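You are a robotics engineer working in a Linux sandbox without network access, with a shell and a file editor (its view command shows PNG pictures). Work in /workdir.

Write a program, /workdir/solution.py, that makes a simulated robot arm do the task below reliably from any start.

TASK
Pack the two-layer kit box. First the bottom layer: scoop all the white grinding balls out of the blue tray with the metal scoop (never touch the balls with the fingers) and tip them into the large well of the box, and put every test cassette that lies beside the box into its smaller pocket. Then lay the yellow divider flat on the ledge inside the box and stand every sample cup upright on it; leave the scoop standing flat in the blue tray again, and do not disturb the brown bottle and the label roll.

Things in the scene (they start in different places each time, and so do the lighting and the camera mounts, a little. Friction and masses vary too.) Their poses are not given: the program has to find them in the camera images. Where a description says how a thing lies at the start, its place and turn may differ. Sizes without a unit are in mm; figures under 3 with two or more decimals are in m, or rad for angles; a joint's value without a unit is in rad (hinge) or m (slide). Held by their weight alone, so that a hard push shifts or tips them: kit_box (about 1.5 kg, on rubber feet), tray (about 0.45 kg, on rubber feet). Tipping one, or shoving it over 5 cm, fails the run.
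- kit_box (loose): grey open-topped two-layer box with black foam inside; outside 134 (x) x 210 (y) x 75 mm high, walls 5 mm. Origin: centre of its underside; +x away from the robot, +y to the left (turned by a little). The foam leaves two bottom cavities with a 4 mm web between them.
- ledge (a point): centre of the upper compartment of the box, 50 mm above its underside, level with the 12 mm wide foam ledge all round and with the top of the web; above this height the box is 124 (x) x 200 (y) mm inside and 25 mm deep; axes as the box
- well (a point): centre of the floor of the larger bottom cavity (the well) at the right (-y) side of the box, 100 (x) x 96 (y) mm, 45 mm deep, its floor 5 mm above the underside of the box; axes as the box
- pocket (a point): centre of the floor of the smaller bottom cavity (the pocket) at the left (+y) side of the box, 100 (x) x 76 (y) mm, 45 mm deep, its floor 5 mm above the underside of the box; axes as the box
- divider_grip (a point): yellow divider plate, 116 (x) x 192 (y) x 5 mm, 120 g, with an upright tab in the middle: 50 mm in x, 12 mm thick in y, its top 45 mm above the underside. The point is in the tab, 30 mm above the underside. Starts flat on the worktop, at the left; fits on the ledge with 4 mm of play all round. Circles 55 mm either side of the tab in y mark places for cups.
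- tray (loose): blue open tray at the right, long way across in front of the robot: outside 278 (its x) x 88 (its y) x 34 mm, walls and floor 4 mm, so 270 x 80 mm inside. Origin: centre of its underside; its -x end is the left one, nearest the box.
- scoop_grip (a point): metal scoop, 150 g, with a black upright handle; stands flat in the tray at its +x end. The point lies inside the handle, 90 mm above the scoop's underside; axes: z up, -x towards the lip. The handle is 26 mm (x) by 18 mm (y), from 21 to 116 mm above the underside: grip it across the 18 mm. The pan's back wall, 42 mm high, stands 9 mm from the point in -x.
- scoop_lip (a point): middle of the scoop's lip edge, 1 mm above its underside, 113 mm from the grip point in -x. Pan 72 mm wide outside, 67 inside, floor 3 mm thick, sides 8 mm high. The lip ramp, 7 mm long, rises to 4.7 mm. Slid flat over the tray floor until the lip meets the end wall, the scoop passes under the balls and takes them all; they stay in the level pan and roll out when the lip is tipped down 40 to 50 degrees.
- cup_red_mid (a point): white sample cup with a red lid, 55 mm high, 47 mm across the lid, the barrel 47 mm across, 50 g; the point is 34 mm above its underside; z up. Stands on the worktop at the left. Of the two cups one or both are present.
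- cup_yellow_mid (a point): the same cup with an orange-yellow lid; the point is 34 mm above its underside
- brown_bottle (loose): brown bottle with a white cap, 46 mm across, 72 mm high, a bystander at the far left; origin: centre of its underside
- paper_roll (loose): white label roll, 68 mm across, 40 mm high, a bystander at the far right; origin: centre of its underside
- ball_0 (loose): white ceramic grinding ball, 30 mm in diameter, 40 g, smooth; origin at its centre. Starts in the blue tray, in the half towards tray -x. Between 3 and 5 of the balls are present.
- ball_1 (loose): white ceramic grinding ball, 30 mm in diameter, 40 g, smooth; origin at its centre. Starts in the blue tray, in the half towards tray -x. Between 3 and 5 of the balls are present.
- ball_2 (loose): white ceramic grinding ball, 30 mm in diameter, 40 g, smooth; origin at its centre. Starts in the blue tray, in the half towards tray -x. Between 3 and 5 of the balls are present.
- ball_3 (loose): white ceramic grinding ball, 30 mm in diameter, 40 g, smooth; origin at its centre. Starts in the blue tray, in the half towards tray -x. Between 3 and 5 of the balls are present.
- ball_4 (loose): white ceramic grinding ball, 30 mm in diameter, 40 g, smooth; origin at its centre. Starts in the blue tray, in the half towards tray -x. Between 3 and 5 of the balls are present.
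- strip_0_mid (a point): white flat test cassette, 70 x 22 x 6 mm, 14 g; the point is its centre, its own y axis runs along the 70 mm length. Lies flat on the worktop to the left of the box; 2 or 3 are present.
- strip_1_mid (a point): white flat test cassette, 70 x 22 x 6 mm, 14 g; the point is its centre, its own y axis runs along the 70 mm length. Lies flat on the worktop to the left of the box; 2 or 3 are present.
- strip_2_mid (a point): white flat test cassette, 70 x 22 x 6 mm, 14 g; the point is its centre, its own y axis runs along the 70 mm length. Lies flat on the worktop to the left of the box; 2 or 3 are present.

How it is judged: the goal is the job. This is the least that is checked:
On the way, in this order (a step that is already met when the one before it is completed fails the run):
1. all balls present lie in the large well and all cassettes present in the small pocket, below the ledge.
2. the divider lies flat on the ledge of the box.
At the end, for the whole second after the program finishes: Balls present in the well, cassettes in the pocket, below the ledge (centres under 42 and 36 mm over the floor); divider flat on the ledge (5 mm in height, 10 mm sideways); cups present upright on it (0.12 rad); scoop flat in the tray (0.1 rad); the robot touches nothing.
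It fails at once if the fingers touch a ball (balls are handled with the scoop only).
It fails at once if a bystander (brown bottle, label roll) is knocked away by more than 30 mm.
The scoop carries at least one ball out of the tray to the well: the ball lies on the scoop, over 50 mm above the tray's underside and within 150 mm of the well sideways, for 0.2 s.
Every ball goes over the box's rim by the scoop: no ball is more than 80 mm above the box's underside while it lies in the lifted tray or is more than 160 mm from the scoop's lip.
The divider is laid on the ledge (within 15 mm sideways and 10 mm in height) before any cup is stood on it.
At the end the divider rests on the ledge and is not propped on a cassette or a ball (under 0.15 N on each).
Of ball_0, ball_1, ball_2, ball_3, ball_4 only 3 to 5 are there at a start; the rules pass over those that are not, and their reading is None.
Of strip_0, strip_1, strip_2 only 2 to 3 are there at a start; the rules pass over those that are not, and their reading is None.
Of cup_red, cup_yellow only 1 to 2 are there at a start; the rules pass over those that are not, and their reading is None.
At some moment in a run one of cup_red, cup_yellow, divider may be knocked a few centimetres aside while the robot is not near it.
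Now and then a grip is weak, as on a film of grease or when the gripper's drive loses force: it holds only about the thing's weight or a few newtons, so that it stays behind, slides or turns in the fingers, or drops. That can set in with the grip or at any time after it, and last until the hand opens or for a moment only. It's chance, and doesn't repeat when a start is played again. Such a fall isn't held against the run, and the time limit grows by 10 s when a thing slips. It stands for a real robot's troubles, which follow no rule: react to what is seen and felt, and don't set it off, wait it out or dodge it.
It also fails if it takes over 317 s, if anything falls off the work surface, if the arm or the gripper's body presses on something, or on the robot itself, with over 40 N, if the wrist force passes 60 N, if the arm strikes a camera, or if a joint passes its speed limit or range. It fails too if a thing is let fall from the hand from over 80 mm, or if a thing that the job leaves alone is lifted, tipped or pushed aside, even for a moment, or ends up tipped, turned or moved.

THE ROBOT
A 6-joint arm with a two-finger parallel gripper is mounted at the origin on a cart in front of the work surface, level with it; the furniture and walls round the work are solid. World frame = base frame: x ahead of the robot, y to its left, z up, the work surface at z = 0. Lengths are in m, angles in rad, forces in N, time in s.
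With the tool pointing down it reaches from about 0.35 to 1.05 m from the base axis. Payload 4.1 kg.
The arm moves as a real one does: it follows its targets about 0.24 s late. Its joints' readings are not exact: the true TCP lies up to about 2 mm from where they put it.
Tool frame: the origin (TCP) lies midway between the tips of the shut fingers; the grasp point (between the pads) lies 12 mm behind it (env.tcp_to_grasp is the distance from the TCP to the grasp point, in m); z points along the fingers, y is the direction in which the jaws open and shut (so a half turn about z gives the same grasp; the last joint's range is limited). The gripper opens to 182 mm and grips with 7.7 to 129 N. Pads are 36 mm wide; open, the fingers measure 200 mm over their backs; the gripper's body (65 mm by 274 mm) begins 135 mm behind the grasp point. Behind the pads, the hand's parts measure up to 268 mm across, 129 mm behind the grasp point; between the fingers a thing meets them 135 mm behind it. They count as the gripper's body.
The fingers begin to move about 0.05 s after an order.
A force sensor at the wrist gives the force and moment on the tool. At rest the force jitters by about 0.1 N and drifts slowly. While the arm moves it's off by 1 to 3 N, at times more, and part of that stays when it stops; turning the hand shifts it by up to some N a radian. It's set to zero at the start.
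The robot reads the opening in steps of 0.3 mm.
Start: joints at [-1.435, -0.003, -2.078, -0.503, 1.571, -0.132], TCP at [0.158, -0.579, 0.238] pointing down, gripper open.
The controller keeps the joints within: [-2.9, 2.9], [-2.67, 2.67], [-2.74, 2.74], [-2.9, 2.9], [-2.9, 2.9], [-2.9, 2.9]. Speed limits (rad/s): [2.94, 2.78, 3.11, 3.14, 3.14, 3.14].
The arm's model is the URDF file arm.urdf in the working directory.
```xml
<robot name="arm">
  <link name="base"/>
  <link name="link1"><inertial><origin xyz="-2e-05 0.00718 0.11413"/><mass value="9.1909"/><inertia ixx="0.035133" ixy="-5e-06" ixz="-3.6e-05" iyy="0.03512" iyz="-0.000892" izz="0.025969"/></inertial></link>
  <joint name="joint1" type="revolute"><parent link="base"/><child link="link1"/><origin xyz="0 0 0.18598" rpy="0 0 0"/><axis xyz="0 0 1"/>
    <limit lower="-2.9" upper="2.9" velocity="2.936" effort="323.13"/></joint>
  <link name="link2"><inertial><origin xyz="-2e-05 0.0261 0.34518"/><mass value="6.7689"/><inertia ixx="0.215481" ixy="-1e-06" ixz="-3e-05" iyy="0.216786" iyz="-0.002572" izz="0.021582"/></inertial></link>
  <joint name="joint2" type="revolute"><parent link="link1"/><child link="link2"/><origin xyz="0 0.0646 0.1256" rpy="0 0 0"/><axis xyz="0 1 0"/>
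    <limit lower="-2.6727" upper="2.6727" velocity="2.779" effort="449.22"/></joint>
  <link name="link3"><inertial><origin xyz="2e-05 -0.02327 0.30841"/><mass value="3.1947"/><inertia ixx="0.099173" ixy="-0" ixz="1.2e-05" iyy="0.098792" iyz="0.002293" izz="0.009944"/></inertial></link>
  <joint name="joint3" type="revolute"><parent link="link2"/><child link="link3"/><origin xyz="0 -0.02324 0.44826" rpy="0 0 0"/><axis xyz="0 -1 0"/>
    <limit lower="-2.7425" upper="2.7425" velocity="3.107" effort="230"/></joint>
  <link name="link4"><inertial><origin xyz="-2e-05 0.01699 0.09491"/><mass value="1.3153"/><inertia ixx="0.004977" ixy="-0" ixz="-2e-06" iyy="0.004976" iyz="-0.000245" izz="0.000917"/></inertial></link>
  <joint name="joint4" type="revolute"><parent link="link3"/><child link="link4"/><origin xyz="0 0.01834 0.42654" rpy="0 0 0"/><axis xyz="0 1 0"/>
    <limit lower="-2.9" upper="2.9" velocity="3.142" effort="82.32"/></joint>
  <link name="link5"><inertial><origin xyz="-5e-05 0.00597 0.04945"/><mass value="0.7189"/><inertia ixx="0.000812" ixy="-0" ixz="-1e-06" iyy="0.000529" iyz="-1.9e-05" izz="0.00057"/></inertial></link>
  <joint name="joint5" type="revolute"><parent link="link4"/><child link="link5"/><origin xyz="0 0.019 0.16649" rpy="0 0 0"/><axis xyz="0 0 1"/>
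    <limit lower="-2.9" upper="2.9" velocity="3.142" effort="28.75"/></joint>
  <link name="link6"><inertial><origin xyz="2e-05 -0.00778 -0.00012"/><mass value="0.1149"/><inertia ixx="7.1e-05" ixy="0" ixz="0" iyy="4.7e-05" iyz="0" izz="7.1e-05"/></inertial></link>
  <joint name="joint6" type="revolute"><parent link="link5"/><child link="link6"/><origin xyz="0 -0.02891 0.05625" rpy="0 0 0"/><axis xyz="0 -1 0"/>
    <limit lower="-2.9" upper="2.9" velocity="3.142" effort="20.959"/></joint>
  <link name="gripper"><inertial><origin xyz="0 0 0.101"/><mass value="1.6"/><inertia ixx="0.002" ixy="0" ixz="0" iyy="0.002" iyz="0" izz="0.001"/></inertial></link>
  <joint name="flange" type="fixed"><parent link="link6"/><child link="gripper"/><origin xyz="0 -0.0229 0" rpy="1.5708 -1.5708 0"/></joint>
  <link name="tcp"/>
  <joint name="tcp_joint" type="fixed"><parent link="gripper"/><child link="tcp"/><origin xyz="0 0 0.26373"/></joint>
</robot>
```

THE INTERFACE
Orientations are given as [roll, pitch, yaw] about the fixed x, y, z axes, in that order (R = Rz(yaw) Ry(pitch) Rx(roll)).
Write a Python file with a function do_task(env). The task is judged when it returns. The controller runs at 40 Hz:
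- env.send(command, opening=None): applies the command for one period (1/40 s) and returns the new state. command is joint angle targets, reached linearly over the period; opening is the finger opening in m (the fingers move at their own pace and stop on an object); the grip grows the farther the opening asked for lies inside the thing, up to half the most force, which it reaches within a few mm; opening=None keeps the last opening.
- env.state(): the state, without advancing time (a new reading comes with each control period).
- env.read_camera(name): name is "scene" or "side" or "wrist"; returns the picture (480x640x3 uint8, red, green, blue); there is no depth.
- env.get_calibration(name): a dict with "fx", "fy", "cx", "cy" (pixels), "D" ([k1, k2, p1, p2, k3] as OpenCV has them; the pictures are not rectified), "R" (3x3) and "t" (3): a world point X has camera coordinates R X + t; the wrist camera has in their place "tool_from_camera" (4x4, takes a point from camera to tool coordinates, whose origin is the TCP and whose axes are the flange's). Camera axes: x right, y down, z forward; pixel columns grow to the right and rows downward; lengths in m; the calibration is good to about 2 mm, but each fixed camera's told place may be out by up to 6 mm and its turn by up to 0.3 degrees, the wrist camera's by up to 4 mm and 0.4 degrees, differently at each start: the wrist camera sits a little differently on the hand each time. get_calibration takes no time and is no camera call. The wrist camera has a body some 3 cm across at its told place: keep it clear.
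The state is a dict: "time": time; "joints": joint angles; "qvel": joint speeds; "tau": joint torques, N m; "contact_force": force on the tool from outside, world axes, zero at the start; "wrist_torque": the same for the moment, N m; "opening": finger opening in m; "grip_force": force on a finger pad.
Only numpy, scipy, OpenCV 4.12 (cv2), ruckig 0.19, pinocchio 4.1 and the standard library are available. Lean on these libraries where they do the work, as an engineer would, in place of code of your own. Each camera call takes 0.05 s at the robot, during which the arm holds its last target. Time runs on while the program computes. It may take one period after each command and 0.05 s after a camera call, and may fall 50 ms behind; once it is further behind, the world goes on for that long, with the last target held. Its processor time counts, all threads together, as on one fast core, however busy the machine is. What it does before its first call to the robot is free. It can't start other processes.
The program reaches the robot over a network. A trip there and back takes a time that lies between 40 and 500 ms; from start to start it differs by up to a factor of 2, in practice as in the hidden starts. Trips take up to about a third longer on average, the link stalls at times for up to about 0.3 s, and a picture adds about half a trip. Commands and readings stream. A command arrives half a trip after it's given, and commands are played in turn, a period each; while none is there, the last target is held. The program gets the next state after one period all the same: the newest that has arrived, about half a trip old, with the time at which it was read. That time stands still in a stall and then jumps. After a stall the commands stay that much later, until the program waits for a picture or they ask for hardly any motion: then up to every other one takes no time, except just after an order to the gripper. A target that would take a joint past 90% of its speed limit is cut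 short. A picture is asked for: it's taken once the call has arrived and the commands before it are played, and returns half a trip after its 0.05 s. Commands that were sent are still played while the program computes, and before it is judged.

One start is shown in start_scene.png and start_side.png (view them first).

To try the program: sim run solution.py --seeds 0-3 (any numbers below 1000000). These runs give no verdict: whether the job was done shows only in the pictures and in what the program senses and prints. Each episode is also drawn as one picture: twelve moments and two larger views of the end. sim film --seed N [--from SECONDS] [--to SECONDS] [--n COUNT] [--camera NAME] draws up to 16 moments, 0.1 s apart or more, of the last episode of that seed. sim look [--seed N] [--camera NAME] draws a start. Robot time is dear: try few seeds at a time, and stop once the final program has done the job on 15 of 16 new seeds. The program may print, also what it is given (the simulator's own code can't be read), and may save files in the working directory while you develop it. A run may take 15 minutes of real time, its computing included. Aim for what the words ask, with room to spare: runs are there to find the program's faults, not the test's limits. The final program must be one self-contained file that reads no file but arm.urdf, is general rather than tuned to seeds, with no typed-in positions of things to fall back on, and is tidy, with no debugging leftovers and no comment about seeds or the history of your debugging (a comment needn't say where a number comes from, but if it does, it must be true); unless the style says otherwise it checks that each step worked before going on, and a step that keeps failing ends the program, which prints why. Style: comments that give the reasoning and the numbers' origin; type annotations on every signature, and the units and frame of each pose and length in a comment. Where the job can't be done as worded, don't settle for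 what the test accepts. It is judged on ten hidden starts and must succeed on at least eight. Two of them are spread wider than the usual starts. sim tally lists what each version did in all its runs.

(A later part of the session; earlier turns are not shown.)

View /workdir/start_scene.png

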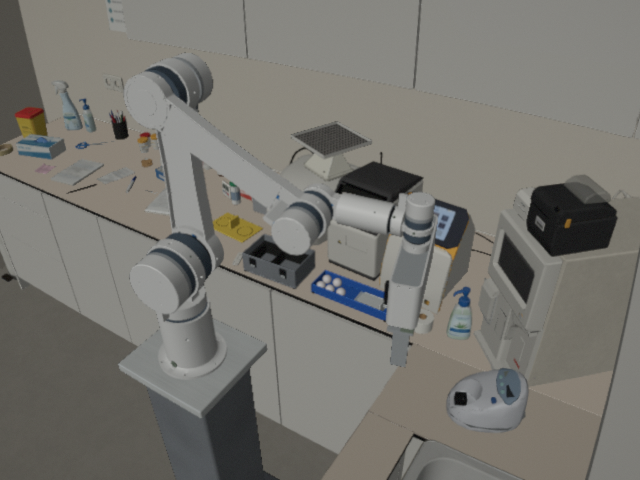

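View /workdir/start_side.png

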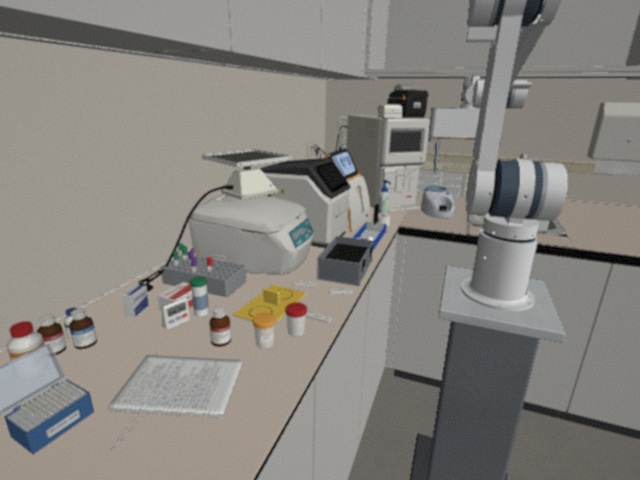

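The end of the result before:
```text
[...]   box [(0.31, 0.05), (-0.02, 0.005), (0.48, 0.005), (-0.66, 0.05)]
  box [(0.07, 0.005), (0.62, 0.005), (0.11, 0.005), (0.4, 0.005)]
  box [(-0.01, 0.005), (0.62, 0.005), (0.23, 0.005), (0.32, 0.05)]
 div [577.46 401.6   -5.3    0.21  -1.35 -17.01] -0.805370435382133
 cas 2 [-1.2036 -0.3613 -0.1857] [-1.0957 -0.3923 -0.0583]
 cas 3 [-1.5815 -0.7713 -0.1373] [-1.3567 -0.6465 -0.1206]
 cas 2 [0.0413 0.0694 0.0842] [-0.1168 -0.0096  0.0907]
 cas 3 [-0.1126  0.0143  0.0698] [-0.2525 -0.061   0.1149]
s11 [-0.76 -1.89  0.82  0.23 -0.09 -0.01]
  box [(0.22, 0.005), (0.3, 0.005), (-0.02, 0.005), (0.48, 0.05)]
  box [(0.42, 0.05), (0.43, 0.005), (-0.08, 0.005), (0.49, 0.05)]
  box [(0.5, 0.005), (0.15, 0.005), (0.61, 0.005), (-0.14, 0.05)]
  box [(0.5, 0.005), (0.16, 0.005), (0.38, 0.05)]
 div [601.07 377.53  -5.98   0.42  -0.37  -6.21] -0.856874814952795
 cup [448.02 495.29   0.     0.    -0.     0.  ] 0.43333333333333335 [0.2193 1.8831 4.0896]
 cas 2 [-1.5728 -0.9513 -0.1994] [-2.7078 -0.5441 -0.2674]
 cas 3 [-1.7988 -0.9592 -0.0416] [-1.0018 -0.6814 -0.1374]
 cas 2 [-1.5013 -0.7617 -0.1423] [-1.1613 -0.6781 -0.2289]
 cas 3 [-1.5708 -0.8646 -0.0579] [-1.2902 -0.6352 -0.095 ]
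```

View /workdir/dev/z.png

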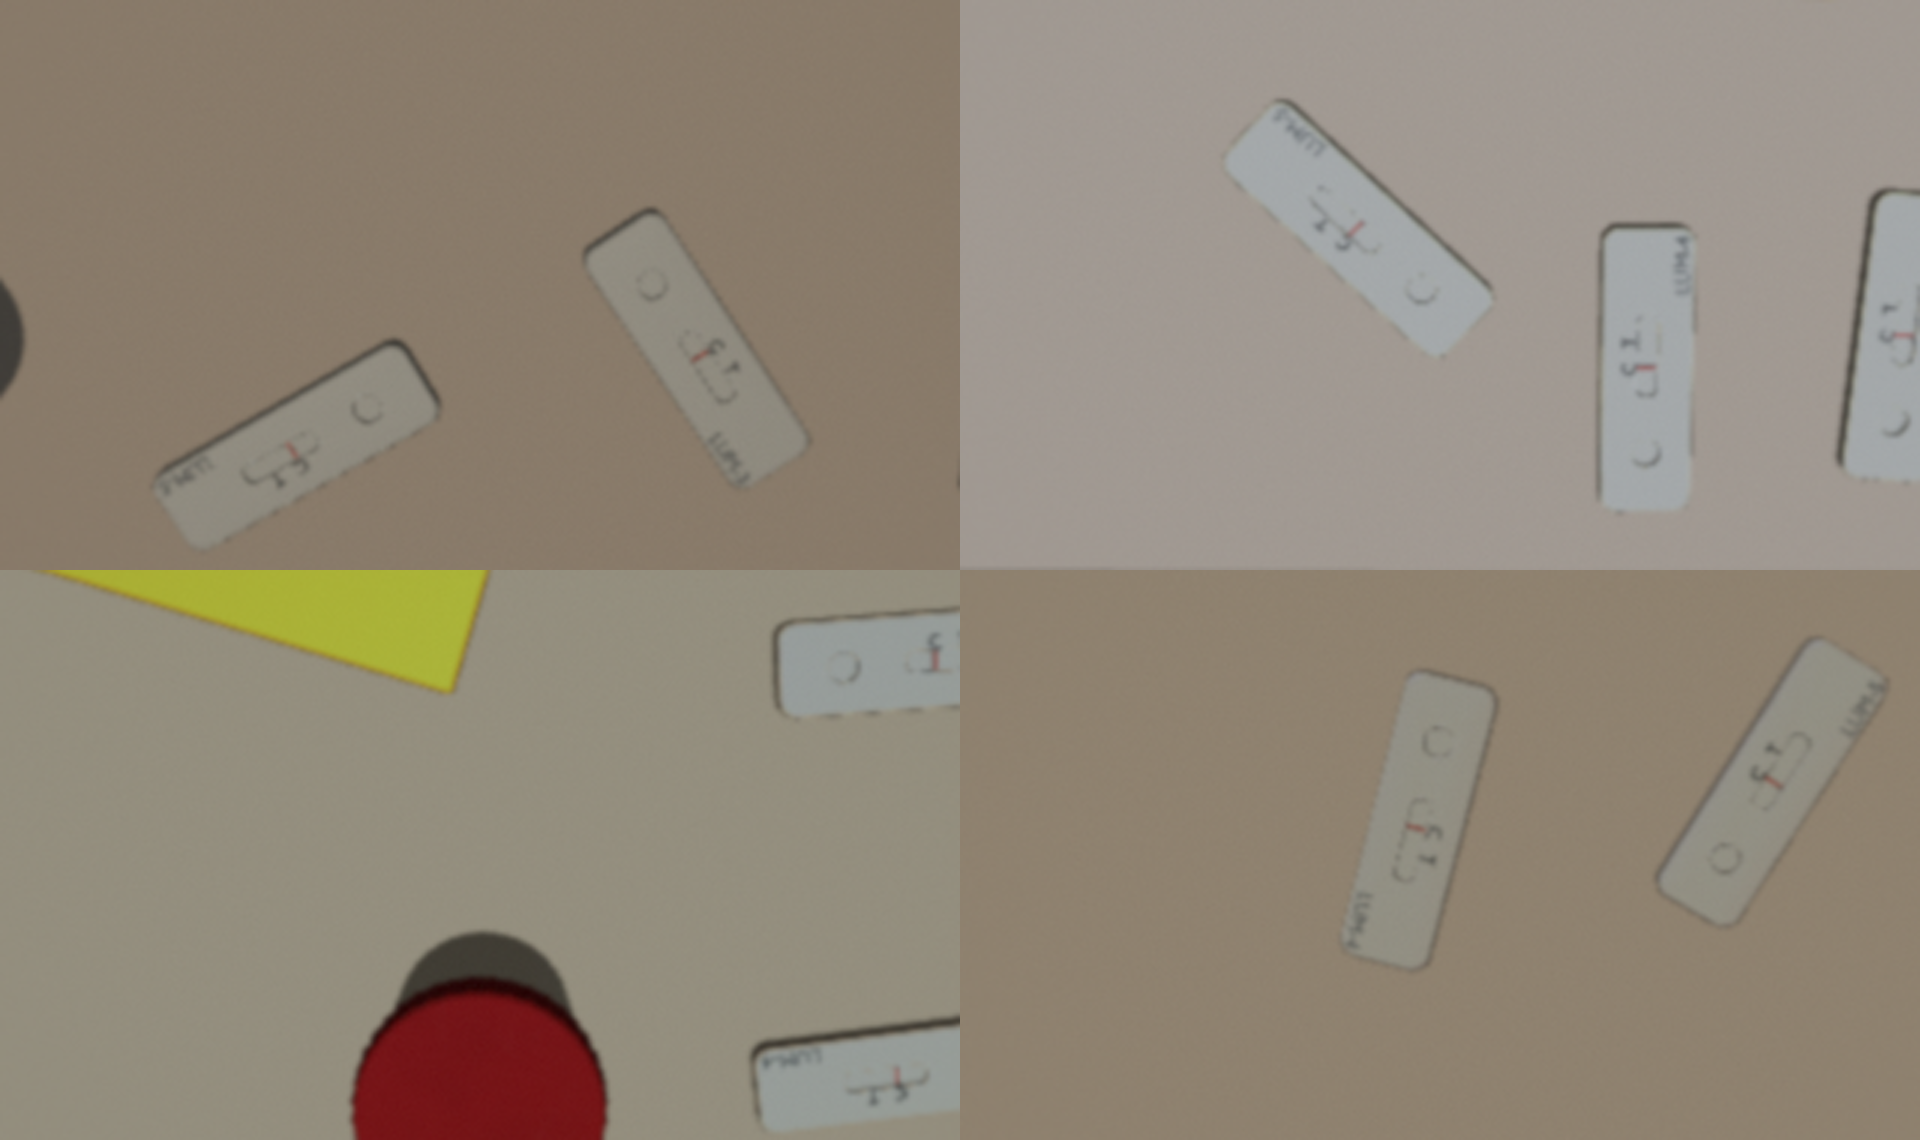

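```bash
cd /workdir; python - <<'E'
s=open('dev/b_vision.py').read()
a=s.index('    doubt = np.repeat');b=s.index('# ---------------------------------------------------------------- the things')
s=s[:a]+'''    doubt = np.repeat([0.004, np.radians(0.4)], 3)  # the stated bounds on the seat's error

    # Unknowns: the seat's twist, then per thing x, y, yaw and the pixels by which blur moves its edges.
    def poses(unknowns: Array) -> list[Array]:
        return [pose @ frame(x, y, 0.0, yaw)
                for (_, pose, _), (x, y, yaw, _) in zip(sightings, unknowns[6:].reshape(-1, 4))]

    def errors(unknowns: Array) -> Array:
        seat = nudged(lens.seat, unknowns[:6])
        edges = [m.errors(pose, seat) + blur
                 for pose, blur, group in zip(poses(unknowns), unknowns[9::4], matches) for m in group]
        # Neighbouring edge points share their errors, so each counts for little against the prior.
        return np.concatenate([0.5 * np.concatenate(edges), unknowns[:6] / doubt])

    best = least_squares(errors, np.zeros(6 + 4 * len(sightings)), loss="soft_l1", f_scale=0.5).x
    lens.seat = nudged(lens.seat, best[:6])
    return poses(best)


'''+s[b:]
a=s.index('DIVIDER = [');b=s.index('def find_box')
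s=s[:a]+'''# Measured in the pictures: the divider's and the cassettes' bevelled top faces end about 0.5 mm inside
# their stated sizes, and the lids' tops reach about 1.8 mm beyond the stated radius.
DIVIDER = [Outline.along(rectangle(np.add(DIVIDER_SIZE, -0.001)), (DIVIDER_THICKNESS,) * 2, yellowness)]
CASSETTE = [Outline.along(rectangle(np.add(CASSETTE_SIZE, -0.001)), (CASSETTE_THICKNESS,) * 2, blue_level)]
LID_RADIUS = CUP_RADIUS + 0.0018
LID = [Outline.along(circle(LID_RADIUS), (CUP_HEIGHT,) * 2, redness)]


'''+s[b:]
s=s.replace("< 1.5) / sum","< 2.0) / sum").replace("circle(CUP_RADIUS + 0.002)","circle(LID_RADIUS)").replace("(self.cups, circle(CUP_RADIUS))","(self.cups, circle(LID_RADIUS))")
s=s.replace('''        scores.append(coverage(white, body) - coverage(white, halo - body))''','''        halo -= body
        scores.append(cv2.filter2D(white, -1, body / body.sum() - halo / halo.sum(), borderType=cv2.BORDER_CONSTANT))''')
s=s.replace("white = plan.seen & (blue > 1.03) & (blue * blue > 1.1 * red)","white = (plan.seen & (blue > 1.03) & (blue * blue > 1.1 * red)).astype(np.float32)")
s=s.replace('''in a window that reaches 50 mm each way."""
        half = round(0.050 / self.scale)''','''in a window that reaches 45 mm each way."""
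        half = round(0.045 / self.scale)''').replace("cv2.medianBlur(levels, 101)","cv2.medianBlur(levels, 75)")
open('dev/b_vision.py','w').write(s)
E
cat > dev/c_arm.py <<'E'
# ---------------------------------------------------------------- the arm

PERIOD = 1 / 40  # s
FAST, CAREFUL, SLOW = 0.30, 0.08, 0.03  # tool speeds in m/s
BUMP_FORCE = 15.0  # N; well over the force sensor's 3 N error plus the heaviest load, 3.5 N
TOUCH_FORCE = 3.0  # N; in a slow straight move the sensor's error stays under 1 N


class Arm:
    """Straight-line tool motion with a force guard, the gripper and the wrist camera."""

    def __init__(self, env: Any) -> None:
        self.env = env
        self.model = pin.buildModelFromUrdf("arm.urdf")
        self.data = self.model.createData()
        self.tcp = self.model.getFrameId("tcp")
        self.lens = Lens(env.get_calibration("wrist"))
        self.state = env.state()
        self.target = np.array(self.state["joints"], float)  # last joint angles sent, rad
        self.order = FULL_OPENING  # last finger opening asked for, m
        self.held_width: float | None = None  # opening in m on the thing in hand

    def forward(self, joints: Array) -> Array:
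        """World pose of the tool at these joint angles."""
        pin.framesForwardKinematics(self.model, self.data, np.asarray(joints, float))
        return self.data.oMf[self.tcp].homogeneous.copy()

    def inverse(self, tool: Array, joints: Array) -> Array:
        """Joint angles for a world pose of the tool, by Newton steps from the nearby `joints`."""
        for _ in range(20):
            now = self.forward(joints)
            error = np.r_[tool[:3, 3] - now[:3, 3], pin.log3(tool[:3, :3] @ now[:3, :3].T)]
            if np.abs(error).max() < 1e-6 and np.all(np.abs(joints) < self.model.upperPositionLimit - 0.02):
                return joints
            jacobian = pin.computeFrameJacobian(self.model, self.data, joints, self.tcp, pin.LOCAL_WORLD_ALIGNED)
            joints = joints + np.linalg.solve(jacobian, error)
        raise StepFailed(f"the tool cannot reach {tool[:3, 3].round(3)}")

    @property
    def tool(self) -> Array:
        """World pose that the tool was last told to take."""
        return self.forward(self.target)

    @property
    def measured(self) -> Array:
        """World pose of the tool by the newest joint readings."""
        return self.forward(self.state["joints"])

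    def step(self, joints: Array) -> None:
        """Send one command, and notice if the fingers have closed on a thing that is gone."""
        self.target = joints
        self.state = self.env.send(joints, self.order)
        if self.held_width is not None and self.state["opening"] < self.held_width - 0.004:
            self.held_width = None
            raise StepFailed("it slipped out of the fingers")

    def wait(self, seconds: float) -> Array:
        """Hold still; returns the mean wrist force in N, world axes."""
        forces = []
        for _ in range(round(seconds / PERIOD)):
            self.step(self.target)
            forces.append(self.state["contact_force"])
        return np.mean(forces, axis=0)

    def settle(self) -> None:
        """Wait until the lagging arm has caught up with its target, or has stopped short of it."""
        still = 0
        for _ in range(round(2.5 / PERIOD)):
            self.step(self.target)
            still = still + 1 if np.abs(self.state["qvel"]).max() < 0.008 else 0
            if still >= (2 if np.abs(self.state["joints"] - self.target).max() < 0.001 else 30):
                return

    def follow(self, path: Callable[[float], Array], seconds: float, ramp: float) -> None:
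        """Run along `path` (0..1 -> world pose of the tool) at the pace that would take `seconds`.

        Speed builds up and dies away over about `ramp` s each. The whole path is solved first, so an
        unreachable one is refused before the arm moves.
        """
        request, profile = ruckig.InputParameter(1), ruckig.Trajectory(1)
        request.target_position = [1.0]
        request.max_velocity = [1 / seconds]
        request.max_acceleration = [1.5 / (seconds * ramp)]
        request.max_jerk = [4.5 / (seconds * ramp ** 2)]
        ruckig.Ruckig(1).calculate(request, profile)
        route = [self.target]
        for time in np.arange(PERIOD, profile.duration + PERIOD, PERIOD):
            route.append(self.inverse(path(profile.at_time(min(time, profile.duration))[0][0]), route[-1]))
        unloaded, trail = self.state["contact_force"], [self.state["joints"]]
        for joints in route[1:]:
            self.step(joints)
            trail.append(self.state["joints"])
            if np.linalg.norm(self.state["contact_force"] - unloaded) > BUMP_FORCE:
                self.back_to(trail[max(0, len(trail) - 8)])
                raise StepFailed("the hand bumped into something")

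    def back_to(self, joints: Array) -> None:
        """Withdraw the target at once to joint angles that the arm has just passed."""
        steps = int(np.abs(joints - self.target).max() / (2.0 * PERIOD)) + 1  # 2 rad/s is within every limit
        for between in np.linspace(self.target, joints, steps + 1)[1:]:
            self.step(between)
        self.settle()

    def move(self, goal: Array, speed: float = FAST) -> None:
        """Move the tool in a straight line to a world pose, at up to `speed` m/s and 5 * `speed` rad/s."""
        start = self.tool
        # The heading is swept on its own so that the hand never turns through the last joint's dead zone.
        yaw, turn = heading(start), heading(goal) - heading(start)
        tilts = [frame(yaw=-heading(pose))[:3, :3] @ pose[:3, :3] for pose in (start, goal)]
        tilt, shift = pin.log3(tilts[1] @ tilts[0].T), goal[:3, 3] - start[:3, 3]

        def path(share: float) -> Array:
            pose = frame(*(start[:3, 3] + share * shift), yaw + share * turn)
            pose[:3, :3] = pose[:3, :3] @ pin.exp3(share * tilt) @ tilts[0]
            return pose

        length = max(np.linalg.norm(shift), (abs(turn) + np.linalg.norm(tilt)) / 5)
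        if length > 1e-5:
            self.follow(path, length / speed, 0.5)

    def rise(self, z: float) -> None:
        """Go straight up to height `z` m.

        A joint that reverses sticks for some mrad, which throws a brisk start several mm off the line;
        so the first 10 mm, which are the tight ones, are slow.
        """
        if z > self.tool[2, 3] + 0.010:
            self.move(raised(self.tool, 0.010), SLOW)
        self.move(at_height(self.tool, max(z, self.tool[2, 3])), 2 * CAREFUL)

    def touch_down(self, lowest: float) -> float | None:
        """Lower the tool until it or its load meets something; returns that tool height in m, or None.

        Contact is felt half a second late and builds up 10 to 20 N per mm. The target is therefore never
        more than 2.5 mm ahead of the measured tool, which bounds the force however the link stalls.
        """
        self.settle()
        unloaded, start, z = self.wait(0.1)[2], self.tool, self.tool[2, 3]
        for _ in range(round((1.0 + (z - lowest) / 0.002) / PERIOD)):
            measured = self.measured[2, 3]
            if self.state["contact_force"][2] - unloaded > TOUCH_FORCE:
                self.back_to(self.inverse(at_height(start, measured + 0.0003), self.target))
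                return measured
            if measured < lowest + 0.0003:
                break
            z = min(z, max(z - 0.008 * PERIOD, measured - 0.0025, lowest))
            self.step(self.inverse(at_height(start, z), self.target))
        return None

    def open(self, opening: float) -> None:
        """Ask for a finger opening in m without waiting for it; the next move gives the fingers time."""
        self.held_width, self.order = None, opening

    def await_fingers(self) -> None:
        """Wait until the fingers have the opening that was asked for."""
        for _ in range(round(2.0 / PERIOD)):
            self.step(self.target)
            if abs(self.state["opening"] - self.order) < 0.001:
                return

    def grip(self, width: float) -> None:
        """Close gently on a thing that is `width` m across, and check that it is what the fingers hold."""
        self.settle()
        squeezed = width - 0.008  # full force, and enough travel left to show at once if the thing is lost
        while self.order > squeezed:
            self.order = max(squeezed, self.order - 0.04 * PERIOD)
            self.step(self.target)
        self.wait(0.7)
        opening = self.state["opening"]
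        if abs(opening - width) > 0.0035:
            raise StepFailed(f"the fingers closed to {opening * 1000:.0f} mm, not {width * 1000:.0f} mm")
        self.held_width = opening

    def release(self, play: float) -> None:
        """Let go, leaving the fingers `play` m wider than they are."""
        self.settle()
        self.open(self.state["opening"] + play)
        self.await_fingers()

    def picture(self) -> View:
        """A wrist picture, taken at rest."""
        self.settle()
        if self.held_width is None:
            self.await_fingers()
        picture = self.env.read_camera("wrist")
        self.state = self.env.state()
        return View(self.lens, picture, self.measured, self.state["opening"])

    def look_at(self, point: Array, z: float, yaw: float = 0.0) -> View:
        """Picture with the tool at height `z` m and a world point in the part that the hand leaves free."""
        # That part's middle is about 3 degrees from the vertical under the camera, towards the fingers.
        offset = transform(hand_down(0, 0, 0, yaw), self.lens.seat[:3, 3] - [0.02, 0, 0])
        self.open(FULL_OPENING)
        self.move(hand_down(*(point[:2] - offset[:2]), z, yaw))
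        return self.picture()


E
cat > dev/d_job.py <<'E'
# ---------------------------------------------------------------- choosing grips

@dataclass
class Grip:
    """A way to come down on a thing."""

    tool: Array  # world pose of the tool when the fingers close
    opening: float  # m, on the way down
    width: float  # m, on the thing
    cost: float  # preference among grips that have room; 1 outweighs all the room asked for


def roomiest(grips: Iterable[Grip], obstacles: Sequence[Array]) -> tuple[Grip, float]:
    """The grip that best keeps the fingers from the footprints and the hand's body from the centrifuge.

    Also returns its room: 1 if both have the margin wanted (5 mm and 30 mm), 0 or less if one would hit.
    """
    def room(grip: Grip) -> float:
        fingers = [footprint(grip.tool, rectangle((PAD_WIDTH, FINGER_THICKNESS), 0.0, side * reach))
                   for reach in [(grip.opening + FINGER_THICKNESS) / 2] for side in (-1, 1)]
        finger_gap = min((gap(finger, shape) for finger in fingers for shape in obstacles), default=1.0)
        body_gap = gap(footprint(grip.tool, rectangle(BODY_SIZE)), CENTRIFUGE)
        return min(finger_gap / 0.005, body_gap / 0.030, 1.0)

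    return max(((grip, room(grip)) for grip in grips), key=lambda pair: pair[1] - pair[0].cost)


def cassette_grips(cassette: Array) -> Iterable[Grip]:
    """Grips across a cassette's width: off-centre or askew if need be, as closing swings it into line."""
    width = CASSETTE_SIZE[0]
    for shift, skew, play in product((0, 0.01, -0.01, 0.02, -0.02), (0, 0.2, -0.2, 0.4, -0.4), (0.012, 0.006)):
        yaw = half_turn_towards(heading(cassette) + np.pi / 2 + skew, 0.0)
        opening = width / np.cos(skew) + PAD_WIDTH * abs(np.tan(skew)) + play
        tool = hand_down(*transform(cassette, [0, shift, 0]), yaw)
        yield Grip(tool, opening, width, 8 * abs(shift) + 0.5 * abs(skew) + 40 * (0.012 - play))


def cup_grips(cup: Array) -> Iterable[Grip]:
    """Grips all round a cup, with the fingertips 22 mm up: just over the box's rim when it is set down."""
    for yaw, play in product(np.radians(np.arange(-90, 90, 15)), (0.018, 0.010)):
        tool = hand_down(*transform(cup, [0, 0, 0.022]), yaw)
        yield Grip(tool, 2 * CUP_RADIUS + play, 2 * CUP_RADIUS, 0.05 * abs(yaw) + 30 * (0.018 - play))


def divider_grips(divider: Array) -> Iterable[Grip]:
    """Grips on the tab across its thickness or, second best, its length, with the fingertips 20 mm up."""
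    for turn, width, cost in ((0.0, TAB_SIZE[1], 0.0), (np.pi / 2, TAB_SIZE[0], 0.1)):
        turn += half_turn_towards(heading(divider) + turn, 0.0) - heading(divider) - turn
        yield Grip(divider @ hand_down(0, 0, 0.020, turn), width + 0.024, width, cost)


# ---------------------------------------------------------------- the job

TRIES = 4
CLEAR_Z = 0.115  # m; fingertips at this height pass over the box, the bottle and the cups on the worktop
HIGH_Z = 0.16  # m; and at this one over the scoop's handle and the cups on the divider
CARRY_Z = BOX_HEIGHT + 0.020  # m; underside of a load on its way to the box
# The scoop's lip while tipping, in the box frame: 30 mm into the well, so that the balls land mid-well.
POUR_Y = -0.058
POUR_ANGLE, HOLD_ANGLE = np.radians(45), np.radians(-7)  # lip down; lip up keeps the balls against the back


def need(thing: Any, complaint: str) -> Any:
    """The thing, unless it is None or False."""
    if thing is None or thing is False:
        raise StepFailed(complaint)
    return thing


class Job:
    """The steps of the task, and what is known about the scene between them."""

    def __init__(self, env: Any) -> None:
        self.arm = Arm(env)
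        self.box = self.tray = np.eye(4)  # world poses, set by `survey`
        self.hold = np.eye(4)  # pose of the load in the tool frame
        self.ball_count = 0
        self.cassettes_packed = 0
        self.cup_count = 0

    def run(self) -> None:
        """Do the whole task."""
        self.repeat("finding the box and the tray", self.survey)
        self.repeat("scooping the balls", self.pack_balls)
        self.repeat("packing the cassettes", self.pack_cassettes)
        self.repeat("laying the divider", self.lay_divider)
        self.repeat("standing the cups", self.stand_cups)

    def repeat(self, name: str, step: Callable[[], None]) -> None:
        """Run a step until it works. Every step starts by looking, so it carries on from what it finds."""
        for _ in range(TRIES):
            try:
                step()
                print(f"{self.arm.state['time']:5.1f} s  {name}: done")
                return
            except StepFailed as failure:
                print(f"{self.arm.state['time']:5.1f} s  {name}: {failure}")
                self.get_clear()
        raise StepFailed(f"{name} failed {TRIES} times")

    def get_clear(self) -> None:
        """Put down whatever is still in the hand, where it is, and rise above the scene."""
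        arm = self.arm
        arm.order = min(arm.order, arm.state["opening"] + 0.010)
        if arm.held_width is not None:
            arm.held_width = None
            arm.touch_down(max(0.002, arm.tool[2, 3] - (arm.tool @ self.hold)[2, 3]))
        if arm.state["grip_force"] > 0.5:
            arm.release(0.008)
        arm.rise(HIGH_Z)

    def carry(self, pose: Array, speed: float = FAST) -> None:
        """Move the load in a straight line to a world pose."""
        self.arm.move(pose @ np.linalg.inv(self.hold), speed)

    def take(self, grip: Grip) -> None:
        """Go above a grip and come down onto it."""
        self.arm.open(grip.opening)
        self.arm.move(at_height(grip.tool, max(CLEAR_Z, grip.tool[2, 3] + 0.06)))
        self.arm.settle()
        self.arm.await_fingers()
        self.arm.move(grip.tool, CAREFUL)

    def set_down(self, pose: Array, margin: float) -> float:
        """Lower the load onto a world pose, by feel for the last `margin` m; returns how much higher it lands."""
        z = (pose @ np.linalg.inv(self.hold))[2, 3]
        self.arm.settle()
        self.carry(raised(pose, margin), CAREFUL)
        touched = self.arm.touch_down(z - 0.004)
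        return -0.004 if touched is None else touched - z

    def check_hold(self, model: Sequence[Outline], freedom: Sequence[int]) -> View:
        """Measure afresh how the load sits in the hand, in case it has slid or turned."""
        view = self.arm.picture()
        pose, agreement = fit(view, model, view.tool @ self.hold, freedom)
        if agreement > 0.6:
            self.hold = relative(view.tool, pose)
        return view

    # -- survey

    def survey(self) -> None:
        """Find the box and the tray, and calibrate the camera's seat on them."""
        arm = self.arm
        arm.move(hand_down(BENCH_EDGE_X + 0.055, -0.09, 0.33))  # sees 0.7 m of the bench's front strip
        wide = arm.picture()
        box, tray = need(find_box(wide), "no box in sight"), need(find_tray(wide), "no tray in sight")
        box_views = [arm.look_at(box[:3, 3], z, yaw) for z, yaw in ((0.22, np.pi / 2), (0.14, 0.0), (0.22, -np.pi / 2))]
        tray_view = arm.look_at(tray[:3, 3], 0.20)
        self.box, self.tray = refine_seat(arm.lens, [(BOX, box, [wide, *box_views]), (TRAY, tray, [wide, tray_view])])
        need(all(fit(view, BOX, self.box, reaches=(2.5,))[1] > 0.7 for view in box_views), "the views disagree")

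    # -- balls

    def balls_in_well(self, view: View) -> list[Array]:
        """World centres of the balls in the well."""
        return find_balls(view, self.box @ frame(0, WELL_Y, BOX_FLOOR), WELL_SIZE)

    def balls_ahead(self, view: View, scoop: Array) -> list[Array]:
        """World centres of the balls between the scoop's lip and the tray's -x wall."""
        wall, lip = TRAY_WALL - TRAY_SIZE[0] / 2, transform(relative(self.tray, scoop), [LIP_X, 0, 0])[0]
        floor = self.tray @ frame((wall + lip) / 2, 0, TRAY_WALL)
        return find_balls(view, floor, (max(lip - wall, 0.01), TRAY_SIZE[1] - 2 * TRAY_WALL))

    def look_at_scoop(self) -> tuple[View, Array]:
        """A view of the tray, which may have been shoved, and the world pose of the scoop in it."""
        view = self.arm.look_at(self.tray[:3, 3], 0.20)
        self.tray = need(find_tray(view), "the tray is not in sight")
        return view, need(find_scoop(view, self.tray), "the scoop is not standing flat in the tray")

    def look_into_box(self) -> View:
        """A view straight down into the box, whose pose is updated from it."""
        view = self.arm.look_at(self.box[:3, 3], HIGH_Z)
        pose, agreement = fit(view, BOX, self.box)
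        if agreement > 0.5:
            self.box = pose
        return view

    def pack_balls(self) -> None:
        """Scoop the balls into the well, put the scoop back, and count the balls."""
        view, scoop = self.look_at_scoop()
        self.ball_count = max(self.ball_count, len(self.balls_ahead(view, scoop)))
        need(self.ball_count > 0, "no balls in sight")
        self.grip_scoop(scoop)
        self.fill_scoop()
        self.pour()
        self.return_scoop()
        view, scoop = self.look_at_scoop()
        left = len(self.balls_ahead(view, scoop))
        packed = len(self.balls_in_well(self.look_into_box()))
        need(left == 0 and packed >= self.ball_count, f"{packed} of {self.ball_count} balls are in the well")

    def grip_scoop(self, scoop: Array) -> None:
        """Grip the handle across its 26 mm side.

        Across the 18 mm side the hand's body would point at the analysers behind the tray and reach some
        60 mm into them. This way it lies along the tray. The pads cover the stated grip point, and sit 6 mm
        towards the robot for more room.
        """
        self.take(Grip(scoop @ hand_down(0, -0.006, 0.075, np.pi / 2), HANDLE_SIZE[0] + 0.024, HANDLE_SIZE[0], 0.0))
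        self.arm.grip(HANDLE_SIZE[0])
        self.hold = relative(self.arm.measured, scoop)
        self.check_hold(PAN, FLAT)

    def lip_at(self, parent: Array, x: float, z: float, angle: float) -> Array:
        """World pose of the scoop with its lip at (x, 0, z) m in the frame `parent`, tipped down by `angle`."""
        return parent @ frame(x, 0, z, pitch=-angle) @ frame(-LIP_X)

    def fill_scoop(self) -> None:
        """Slide the scoop to the end wall and lift it out with the balls."""
        wall = TRAY_WALL - TRAY_SIZE[0] / 2
        lip = transform(relative(self.tray, self.arm.tool @ self.hold), [LIP_X, 0, 0])[0]
        glide = TRAY_WALL + 0.0005  # barely off the floor, so that the tray is not dragged along
        self.carry(self.lip_at(self.tray, max(lip - 0.004, wall + 0.002), glide, 0.0), 0.005)
        for _ in range(TRIES):  # pushing the balls up the ramp may shove the tray on a little
            self.carry(self.lip_at(self.tray, wall + 0.001, glide, 0.0), SLOW)
            view = self.check_hold(PAN, FLAT)
            self.tray = fit(view, TRAY, self.tray)[0]
            if transform(relative(self.tray, view.tool @ self.hold), [LIP_X, 0, 0])[0] < wall + 0.004:
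                break
        # Raising the lip about the heel rolls the balls to the back; backing off then shows any left behind.
        lip_rise = (HEEL_X - LIP_X) * np.sin(-HOLD_ANGLE)
        self.carry(self.lip_at(self.tray, wall + 0.005, glide + lip_rise + 0.003, HOLD_ANGLE), SLOW)
        self.carry(self.lip_at(self.tray, wall + 0.020, CARRY_Z + lip_rise, HOLD_ANGLE), CAREFUL)

    def pour(self) -> None:
        """Carry the scoop over the box and tip it, keeping the lip as low as the box's rim allows."""
        box = self.box @ frame(yaw=-np.pi / 2)  # axes as the scoop's, so its x is the box's -y
        rim = BOX_SIZE[1] / 2 + POUR_Y  # from the lip back to the outside of the wall
        lip_rise = (HEEL_X - LIP_X) * np.sin(-HOLD_ANGLE)
        self.carry(self.lip_at(box, -POUR_Y, CARRY_Z + lip_rise, HOLD_ANGLE), 2 * CAREFUL)
        self.check_hold(PAN, (1, 2, 3))
        to_tool = np.linalg.inv(self.hold)

        def tipped(share: float) -> Array:
            angle = HOLD_ANGLE + share * (POUR_ANGLE - HOLD_ANGLE)
            # The underside stays 7 mm over the rim, and the lip over a ball that rides on the others.
            z = max(BOX_HEIGHT + 0.007 - (rim - 0.005) * np.tan(angle), LEDGE_HEIGHT + 0.008)
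            return self.lip_at(box, -POUR_Y, z, angle) @ to_tool

        self.arm.move(tipped(0.0), SLOW)
        self.arm.follow(tipped, 4.5, 1.0)
        self.arm.settle()
        self.arm.wait(0.5)
        self.carry(self.lip_at(box, -POUR_Y, CARRY_Z, POUR_ANGLE), CAREFUL)
        self.carry(self.lip_at(box, -POUR_Y, CARRY_Z, 0.0), 2 * CAREFUL)

    def return_scoop(self) -> None:
        """Stand the scoop in the tray's +x half again."""
        lip = -0.015  # leaves the handle 25 mm from the end wall
        self.carry(self.lip_at(self.tray, lip, CARRY_Z, 0.0))
        self.carry(self.lip_at(self.tray, lip, TRAY_HEIGHT + 0.015, 0.0), CAREFUL)
        view = self.check_hold(PAN, (1, 2, 3))
        pose, agreement = fit(view, TRAY, self.tray)
        if agreement > 0.6:
            self.tray = pose
        self.carry(self.lip_at(self.tray, lip, TRAY_HEIGHT + 0.008, 0.0), SLOW)
        self.carry(self.lip_at(self.tray, lip, TRAY_HEIGHT - 0.010, 0.0), SLOW / 2)
        self.set_down(self.lip_at(self.tray, lip, TRAY_WALL, 0.0), 0.008)
        self.arm.release(0.020)
        self.arm.rise(HIGH_Z)

    # -- cassettes

    def look_at_worktop(self) -> Worktop:
        """What lies in the 0.5 m of bench to the left of the box."""
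        self.arm.open(FULL_OPENING)
        self.arm.move(hand_down(BENCH_EDGE_X + 0.07, self.box[1, 3] + 0.30, 0.30))
        worktop = find_worktop(self.arm.picture(), self.box)
        self.cup_count = max(self.cup_count, len(worktop.cups))
        return worktop

    def pack_cassettes(self) -> None:
        """Move cassettes into the pocket until none is left, then check that the ledge is clear."""
        while (worktop := self.look_at_worktop()).cassettes:
            grip, room = max((roomiest(cassette_grips(cassette), worktop.obstacles(cassette))
                              for cassette in worktop.cassettes), key=lambda pair: pair[1] - pair[0].cost)
            need(room > 0, "no room for the hand at any cassette")
            self.lift_cassette(grip)
            self.stack_cassette()
        view = self.look_into_box()

    def lift_cassette(self, grip: Grip) -> None:
        """The cassette is too thin for the arm's 2 mm error, so the fingertips feel for the worktop."""
        arm = self.arm
        self.take(Grip(raised(grip.tool, CASSETTE_THICKNESS + 0.004), grip.opening, grip.width, grip.cost))
        z = need(arm.touch_down(-0.005), "the fingertips did not find the worktop")
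        need(z < 0.0035, "a finger came down on something")
        arm.move(at_height(arm.tool, z + 0.001), SLOW)
        arm.grip(grip.width)
        # Along its length the cassette stays where it was; across it, the jaws have centred it.
        self.hold = np.linalg.inv(hand_down(0, 0, 0.001))
        arm.rise(CARRY_Z + 0.005)

    def stack_cassette(self) -> None:
        """Stack the cassettes mid-pocket, lengthwise along the box's x, where the fingers have most room."""
        place = self.box @ frame(0, POCKET_Y, BOX_FLOOR + self.cassettes_packed * CASSETTE_THICKNESS)
        self.carry(at_height(place, CARRY_Z))
        self.set_down(place, 0.008)
        self.arm.release(0.008)
        self.cassettes_packed += 1
        self.arm.rise(CLEAR_Z)

    # -- divider

    def lay_divider(self) -> None:
        """Lay the divider on the ledge and check that it lies flat there."""
        worktop = self.look_at_worktop()
        centre = need(worktop.divider, "no divider in sight").mean(0)
        divider = need(find_divider(self.arm.look_at(centre, 0.22)), "the divider's outline is not clear")
        self.lift_divider(divider)
        ledge = self.box @ frame(z=LEDGE_HEIGHT)
        self.carry(at_height(ledge, CARRY_Z))
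        self.check_hold(DIVIDER, FREE)
        self.carry(at_height(ledge, BOX_HEIGHT + 0.008), SLOW)
        self.carry(at_height(ledge, BOX_HEIGHT - 0.010), SLOW / 2)
        self.set_down(ledge, 0.006)
        self.arm.release(0.020)
        self.arm.rise(HIGH_Z)
        pose = relative(ledge, need(find_divider(self.arm.look_at(self.box[:3, 3], HIGH_Z)), "the divider is lost"))
        need(np.abs(pose[:3, 3]).max() < 0.005 and slant(pose) < 0.04, "the divider is not flat on the ledge")

    def lift_divider(self, divider: Array) -> None:
        """Grip the tab along its length where the hand's body would otherwise meet the centrifuge."""
        grip, room = roomiest(divider_grips(divider), [])
        need(room > 0, "no room for the hand at the divider")
        self.take(grip)
        self.arm.grip(grip.width)
        self.hold = relative(self.arm.measured, divider)
        self.arm.rise(self.arm.tool[2, 3] + CARRY_Z - divider[2, 3])
        # It is turned in front of the instruments, where its corners have room.
        self.carry(frame(self.box[0, 3], divider[1, 3], CARRY_Z, heading(self.box)))

    # -- cups

    def stand_cups(self) -> None:
        """Stand each cup on a free circle of the divider, checking after each that it is upright."""
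        top = LEDGE_HEIGHT + DIVIDER_THICKNESS
        standing: list[Array] = []
        while len(standing) < self.cup_count:
            worktop = self.look_at_worktop()
            need(len(worktop.cups) > 0, "a cup is neither upright on the worktop nor on the divider")
            grip, room = max((roomiest(cup_grips(cup), worktop.obstacles(cup)) for cup in worktop.cups),
                             key=lambda pair: pair[1] - pair[0].cost)
            need(room > 0, "no room for the hand at any cup")
            self.take(grip)
            self.arm.grip(grip.width)
            self.hold = np.linalg.inv(hand_down(0, 0, grip.tool[2, 3]))
            place = self.box @ frame(0, CUP_PLACE_Y if standing else -CUP_PLACE_Y, top)
            over_tab = LEDGE_HEIGHT + TAB_HEIGHT + 0.015
            self.arm.rise(over_tab + grip.tool[2, 3])
            self.carry(at_height(place, over_tab))
            self.set_down(place, 0.010)
            self.arm.release(0.010)
            self.arm.rise(HIGH_Z)
            standing = find_cups(self.arm.look_at(self.box[:3, 3], 0.20), top)


def do_task(env: Any) -> None:
    """Pack the kit box; if a step keeps failing, say why and stop."""
    cv2.setNumThreads(1)  # all threads' processor time counts, so more of them only add overhead
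    try:
        Job(env).run()
    except StepFailed as failure:
        print(f"Stopped: {failure}")
E
cat > dev/wrap.py <<'E'

# ---- dev recorder
import pickle as _pk, os as _os
class _Rec:
    def __init__(s,env):
        s.env=env;s.log=[];s.q=None;s.o=None
        s.tag='%06d'%(abs(env.get_calibration('side')['t'][0]*1e7)%1e6);print('tag',s.tag)
        s.f=open('dev/rec/%s.pkl'%s.tag,'wb');_pk.dump(('cal',{n:env.get_calibration(n) for n in('scene','side','wrist')}),s.f)
    def __getattr__(s,n): return getattr(s.env,n)
    def send(s,q,opening=None):
        st=s.env.send(q,opening);s.q=q;_pk.dump(('log',(np.array(q),st,opening)),s.f);s.f.flush();return st
    def read_camera(s,n):
        im=s.env.read_camera(n);_pk.dump(('shots',(n,im,s.env.state(),s.job.arm.lens.seat)),s.f);return im
def _trace(cls,name,fmt):
    f=getattr(cls,name)
    def g(self,*a,**k):
        h=getattr(self,'hold',None);r=f(self,*a,**k);print('   ',name,'%.1f'%getattr(self,'arm',self).state['time'],fmt(self,a,r,h));return r
    setattr(cls,name,g)
_P=lambda T:np.r_[T[:3,3]*1e3,np.degrees(pin.rpy.matrixToRpy(T[:3,:3]))].round(1).tolist()
_trace(Job,'check_hold',lambda s,a,r,h:_P(relative(h,s.hold)))
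_trace(Job,'set_down',lambda s,a,r,h:round(r*1e3,1))
_trace(Job,'take',lambda s,a,r,h:(_P(a[0].tool),round(a[0].opening*1e3),round(a[0].cost,2)))
_trace(Job,'survey',lambda s,a,r,h:(_P(s.box),_P(s.tray),_P(relative(s.arm.env.get_calibration('wrist')['tool_from_camera'],s.arm.lens.seat))))
_trace(Arm,'grip',lambda s,a,r,h:(round(s.held_width*1e3,1),round(s.state['grip_force']),round(s.measured[2,3]*1e3,1)))
def do_task(env):
    cv2.setNumThreads(1);r=_Rec(env);r.job=Job(r)
    try: r.job.run()
    except StepFailed as e: print('Stopped:',e)
    r.f.flush()
E
cat > dev/build.sh <<'E'
cd /workdir; cat dev/a_head.py dev/b_vision.py dev/c_arm.py dev/d_job.py > solution.py; cat solution.py dev/wrap.py > dev/run.py
E
cat > dev/rec.py <<'E'
import pickle,sys,numpy as np,cv2
sys.path.insert(0,'/workdir/dev')
from lib import fk
from plot import plot
from mont import mont
def read(tag):
    d=dict(log=[],shots=[]);f=open('/workdir/dev/rec/%s.pkl'%tag,'rb')
    try:
        while 1:
            k,v=pickle.load(f)
            if k=='cal':d[k]=v
            else:d[k].append(v)
    except Exception: return d
def plots(d,t0=0,t1=999):
    L=[l for l in d['log'] if t0<=l[1]['time']<=t1];t=np.array([l[1]['time'] for l in L]);g=lambda k:np.array([l[1][k] for l in L])
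    C=np.array([fk(l[0])[:3,3] for l in L]);Mm=np.array([fk(l[1]['joints'])[:3,3] for l in L])
    cv2.imwrite('/workdir/dev/plot.png',np.vstack([plot(t,g('contact_force'),title='F'),plot(t,np.c_[C[:,2],Mm[:,2]]*1e3,title='z'),plot(t,np.c_[g('opening')*1e3,g('grip_force')],title='open, grip'),plot(t,g('wrist_torque'),title='torque',h=180),plot(t,g('joints')[:,2],title='q3',h=120)]))
if __name__=='__main__':
    d=read(sys.argv[1]);a=[float(x) for x in sys.argv[2:]];plots(d,*a);ims=[]
    for s in d['shots']:
        if a and not a[0]<=s[2]['time']<=a[1]:continue
        im=cv2.resize(s[1][:380],None,fx=.75,fy=.75,interpolation=cv2.INTER_AREA);cv2.putText(im,'%.1f'%s[2]['time'],(5,275),0,.6,(0,255,0),2);ims.append(im)
    if ims: mont(ims,'/workdir/dev/z.png',4)
E
mkdir -p dev/rec; sh dev/build.sh; sim run dev/run.py --seeds 0
```

```text
seed 0: ran (79.11 s, 0.71 s of it while the program computed)
  peaks (forces smoothed over 0.04 s; joint_speed as a share of its limit): {'wrist_N': 33.38, 'joint_speed': 0.6}
  printed:
    tag 303373
        survey 15.1 ([461.9, 65.8, 0.0, 0.0, 0.0, -5.4], [480.4, -268.1, 0.0, 0.0, 0.0, -88.0], [-2.6, -4.2, 2.0, -0.1, 0.4, 0.4])
     15.1 s  finding the box and the tray: done
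        take 19.6 ([478.9, -380.4, 79.0, 180.0, -0.0, 0.8], 50, 0.0)
        grip 21.8 (25.7, 64, np.float64(79.0))
        check_hold 22.1 [-0.8, -0.0, 0.0, -0.0, -0.0, 0.2]
     24.1 s  scooping the balls: the hand bumped into something
        take 35.4 ([479.7, -380.0, 79.0, 180.0, -0.0, 1.4], 50, 0.0)
        grip 37.6 (25.7, 64, np.float64(79.0))
        check_hold 38.0 [-0.8, -0.3, -0.0, -0.0, -0.0, 0.2]
     40.5 s  scooping the balls: the hand bumped into something
        take 51.4 ([480.3, -379.3, 79.0, 180.0, -0.0, 1.6], 50, 0.0)
        grip 53.6 (25.7, 64, np.float64(79.0))
        check_hold 54.0 [-0.8, -0.6, -0.0, 0.0, -0.0, 0.3]
     56.1 s  scooping the balls: the hand bumped into something
        take 67.0 ([480.8, -378.5, 79.0, 180.0, -0.0, 1.5], 50, 0.0)
        grip 69.2 (25.7, 64, np.float64(79.0))
        check_hold 69.6 [-0.8, -1.3, -0.0, 0.0, -0.0, 0.3]
     72.2 s  scooping the balls: the hand bumped into something
    Stopped: scooping the balls failed 4 times
seed 0 drawn, picture: /workdir/pics/film_9_0.png
1 run
```

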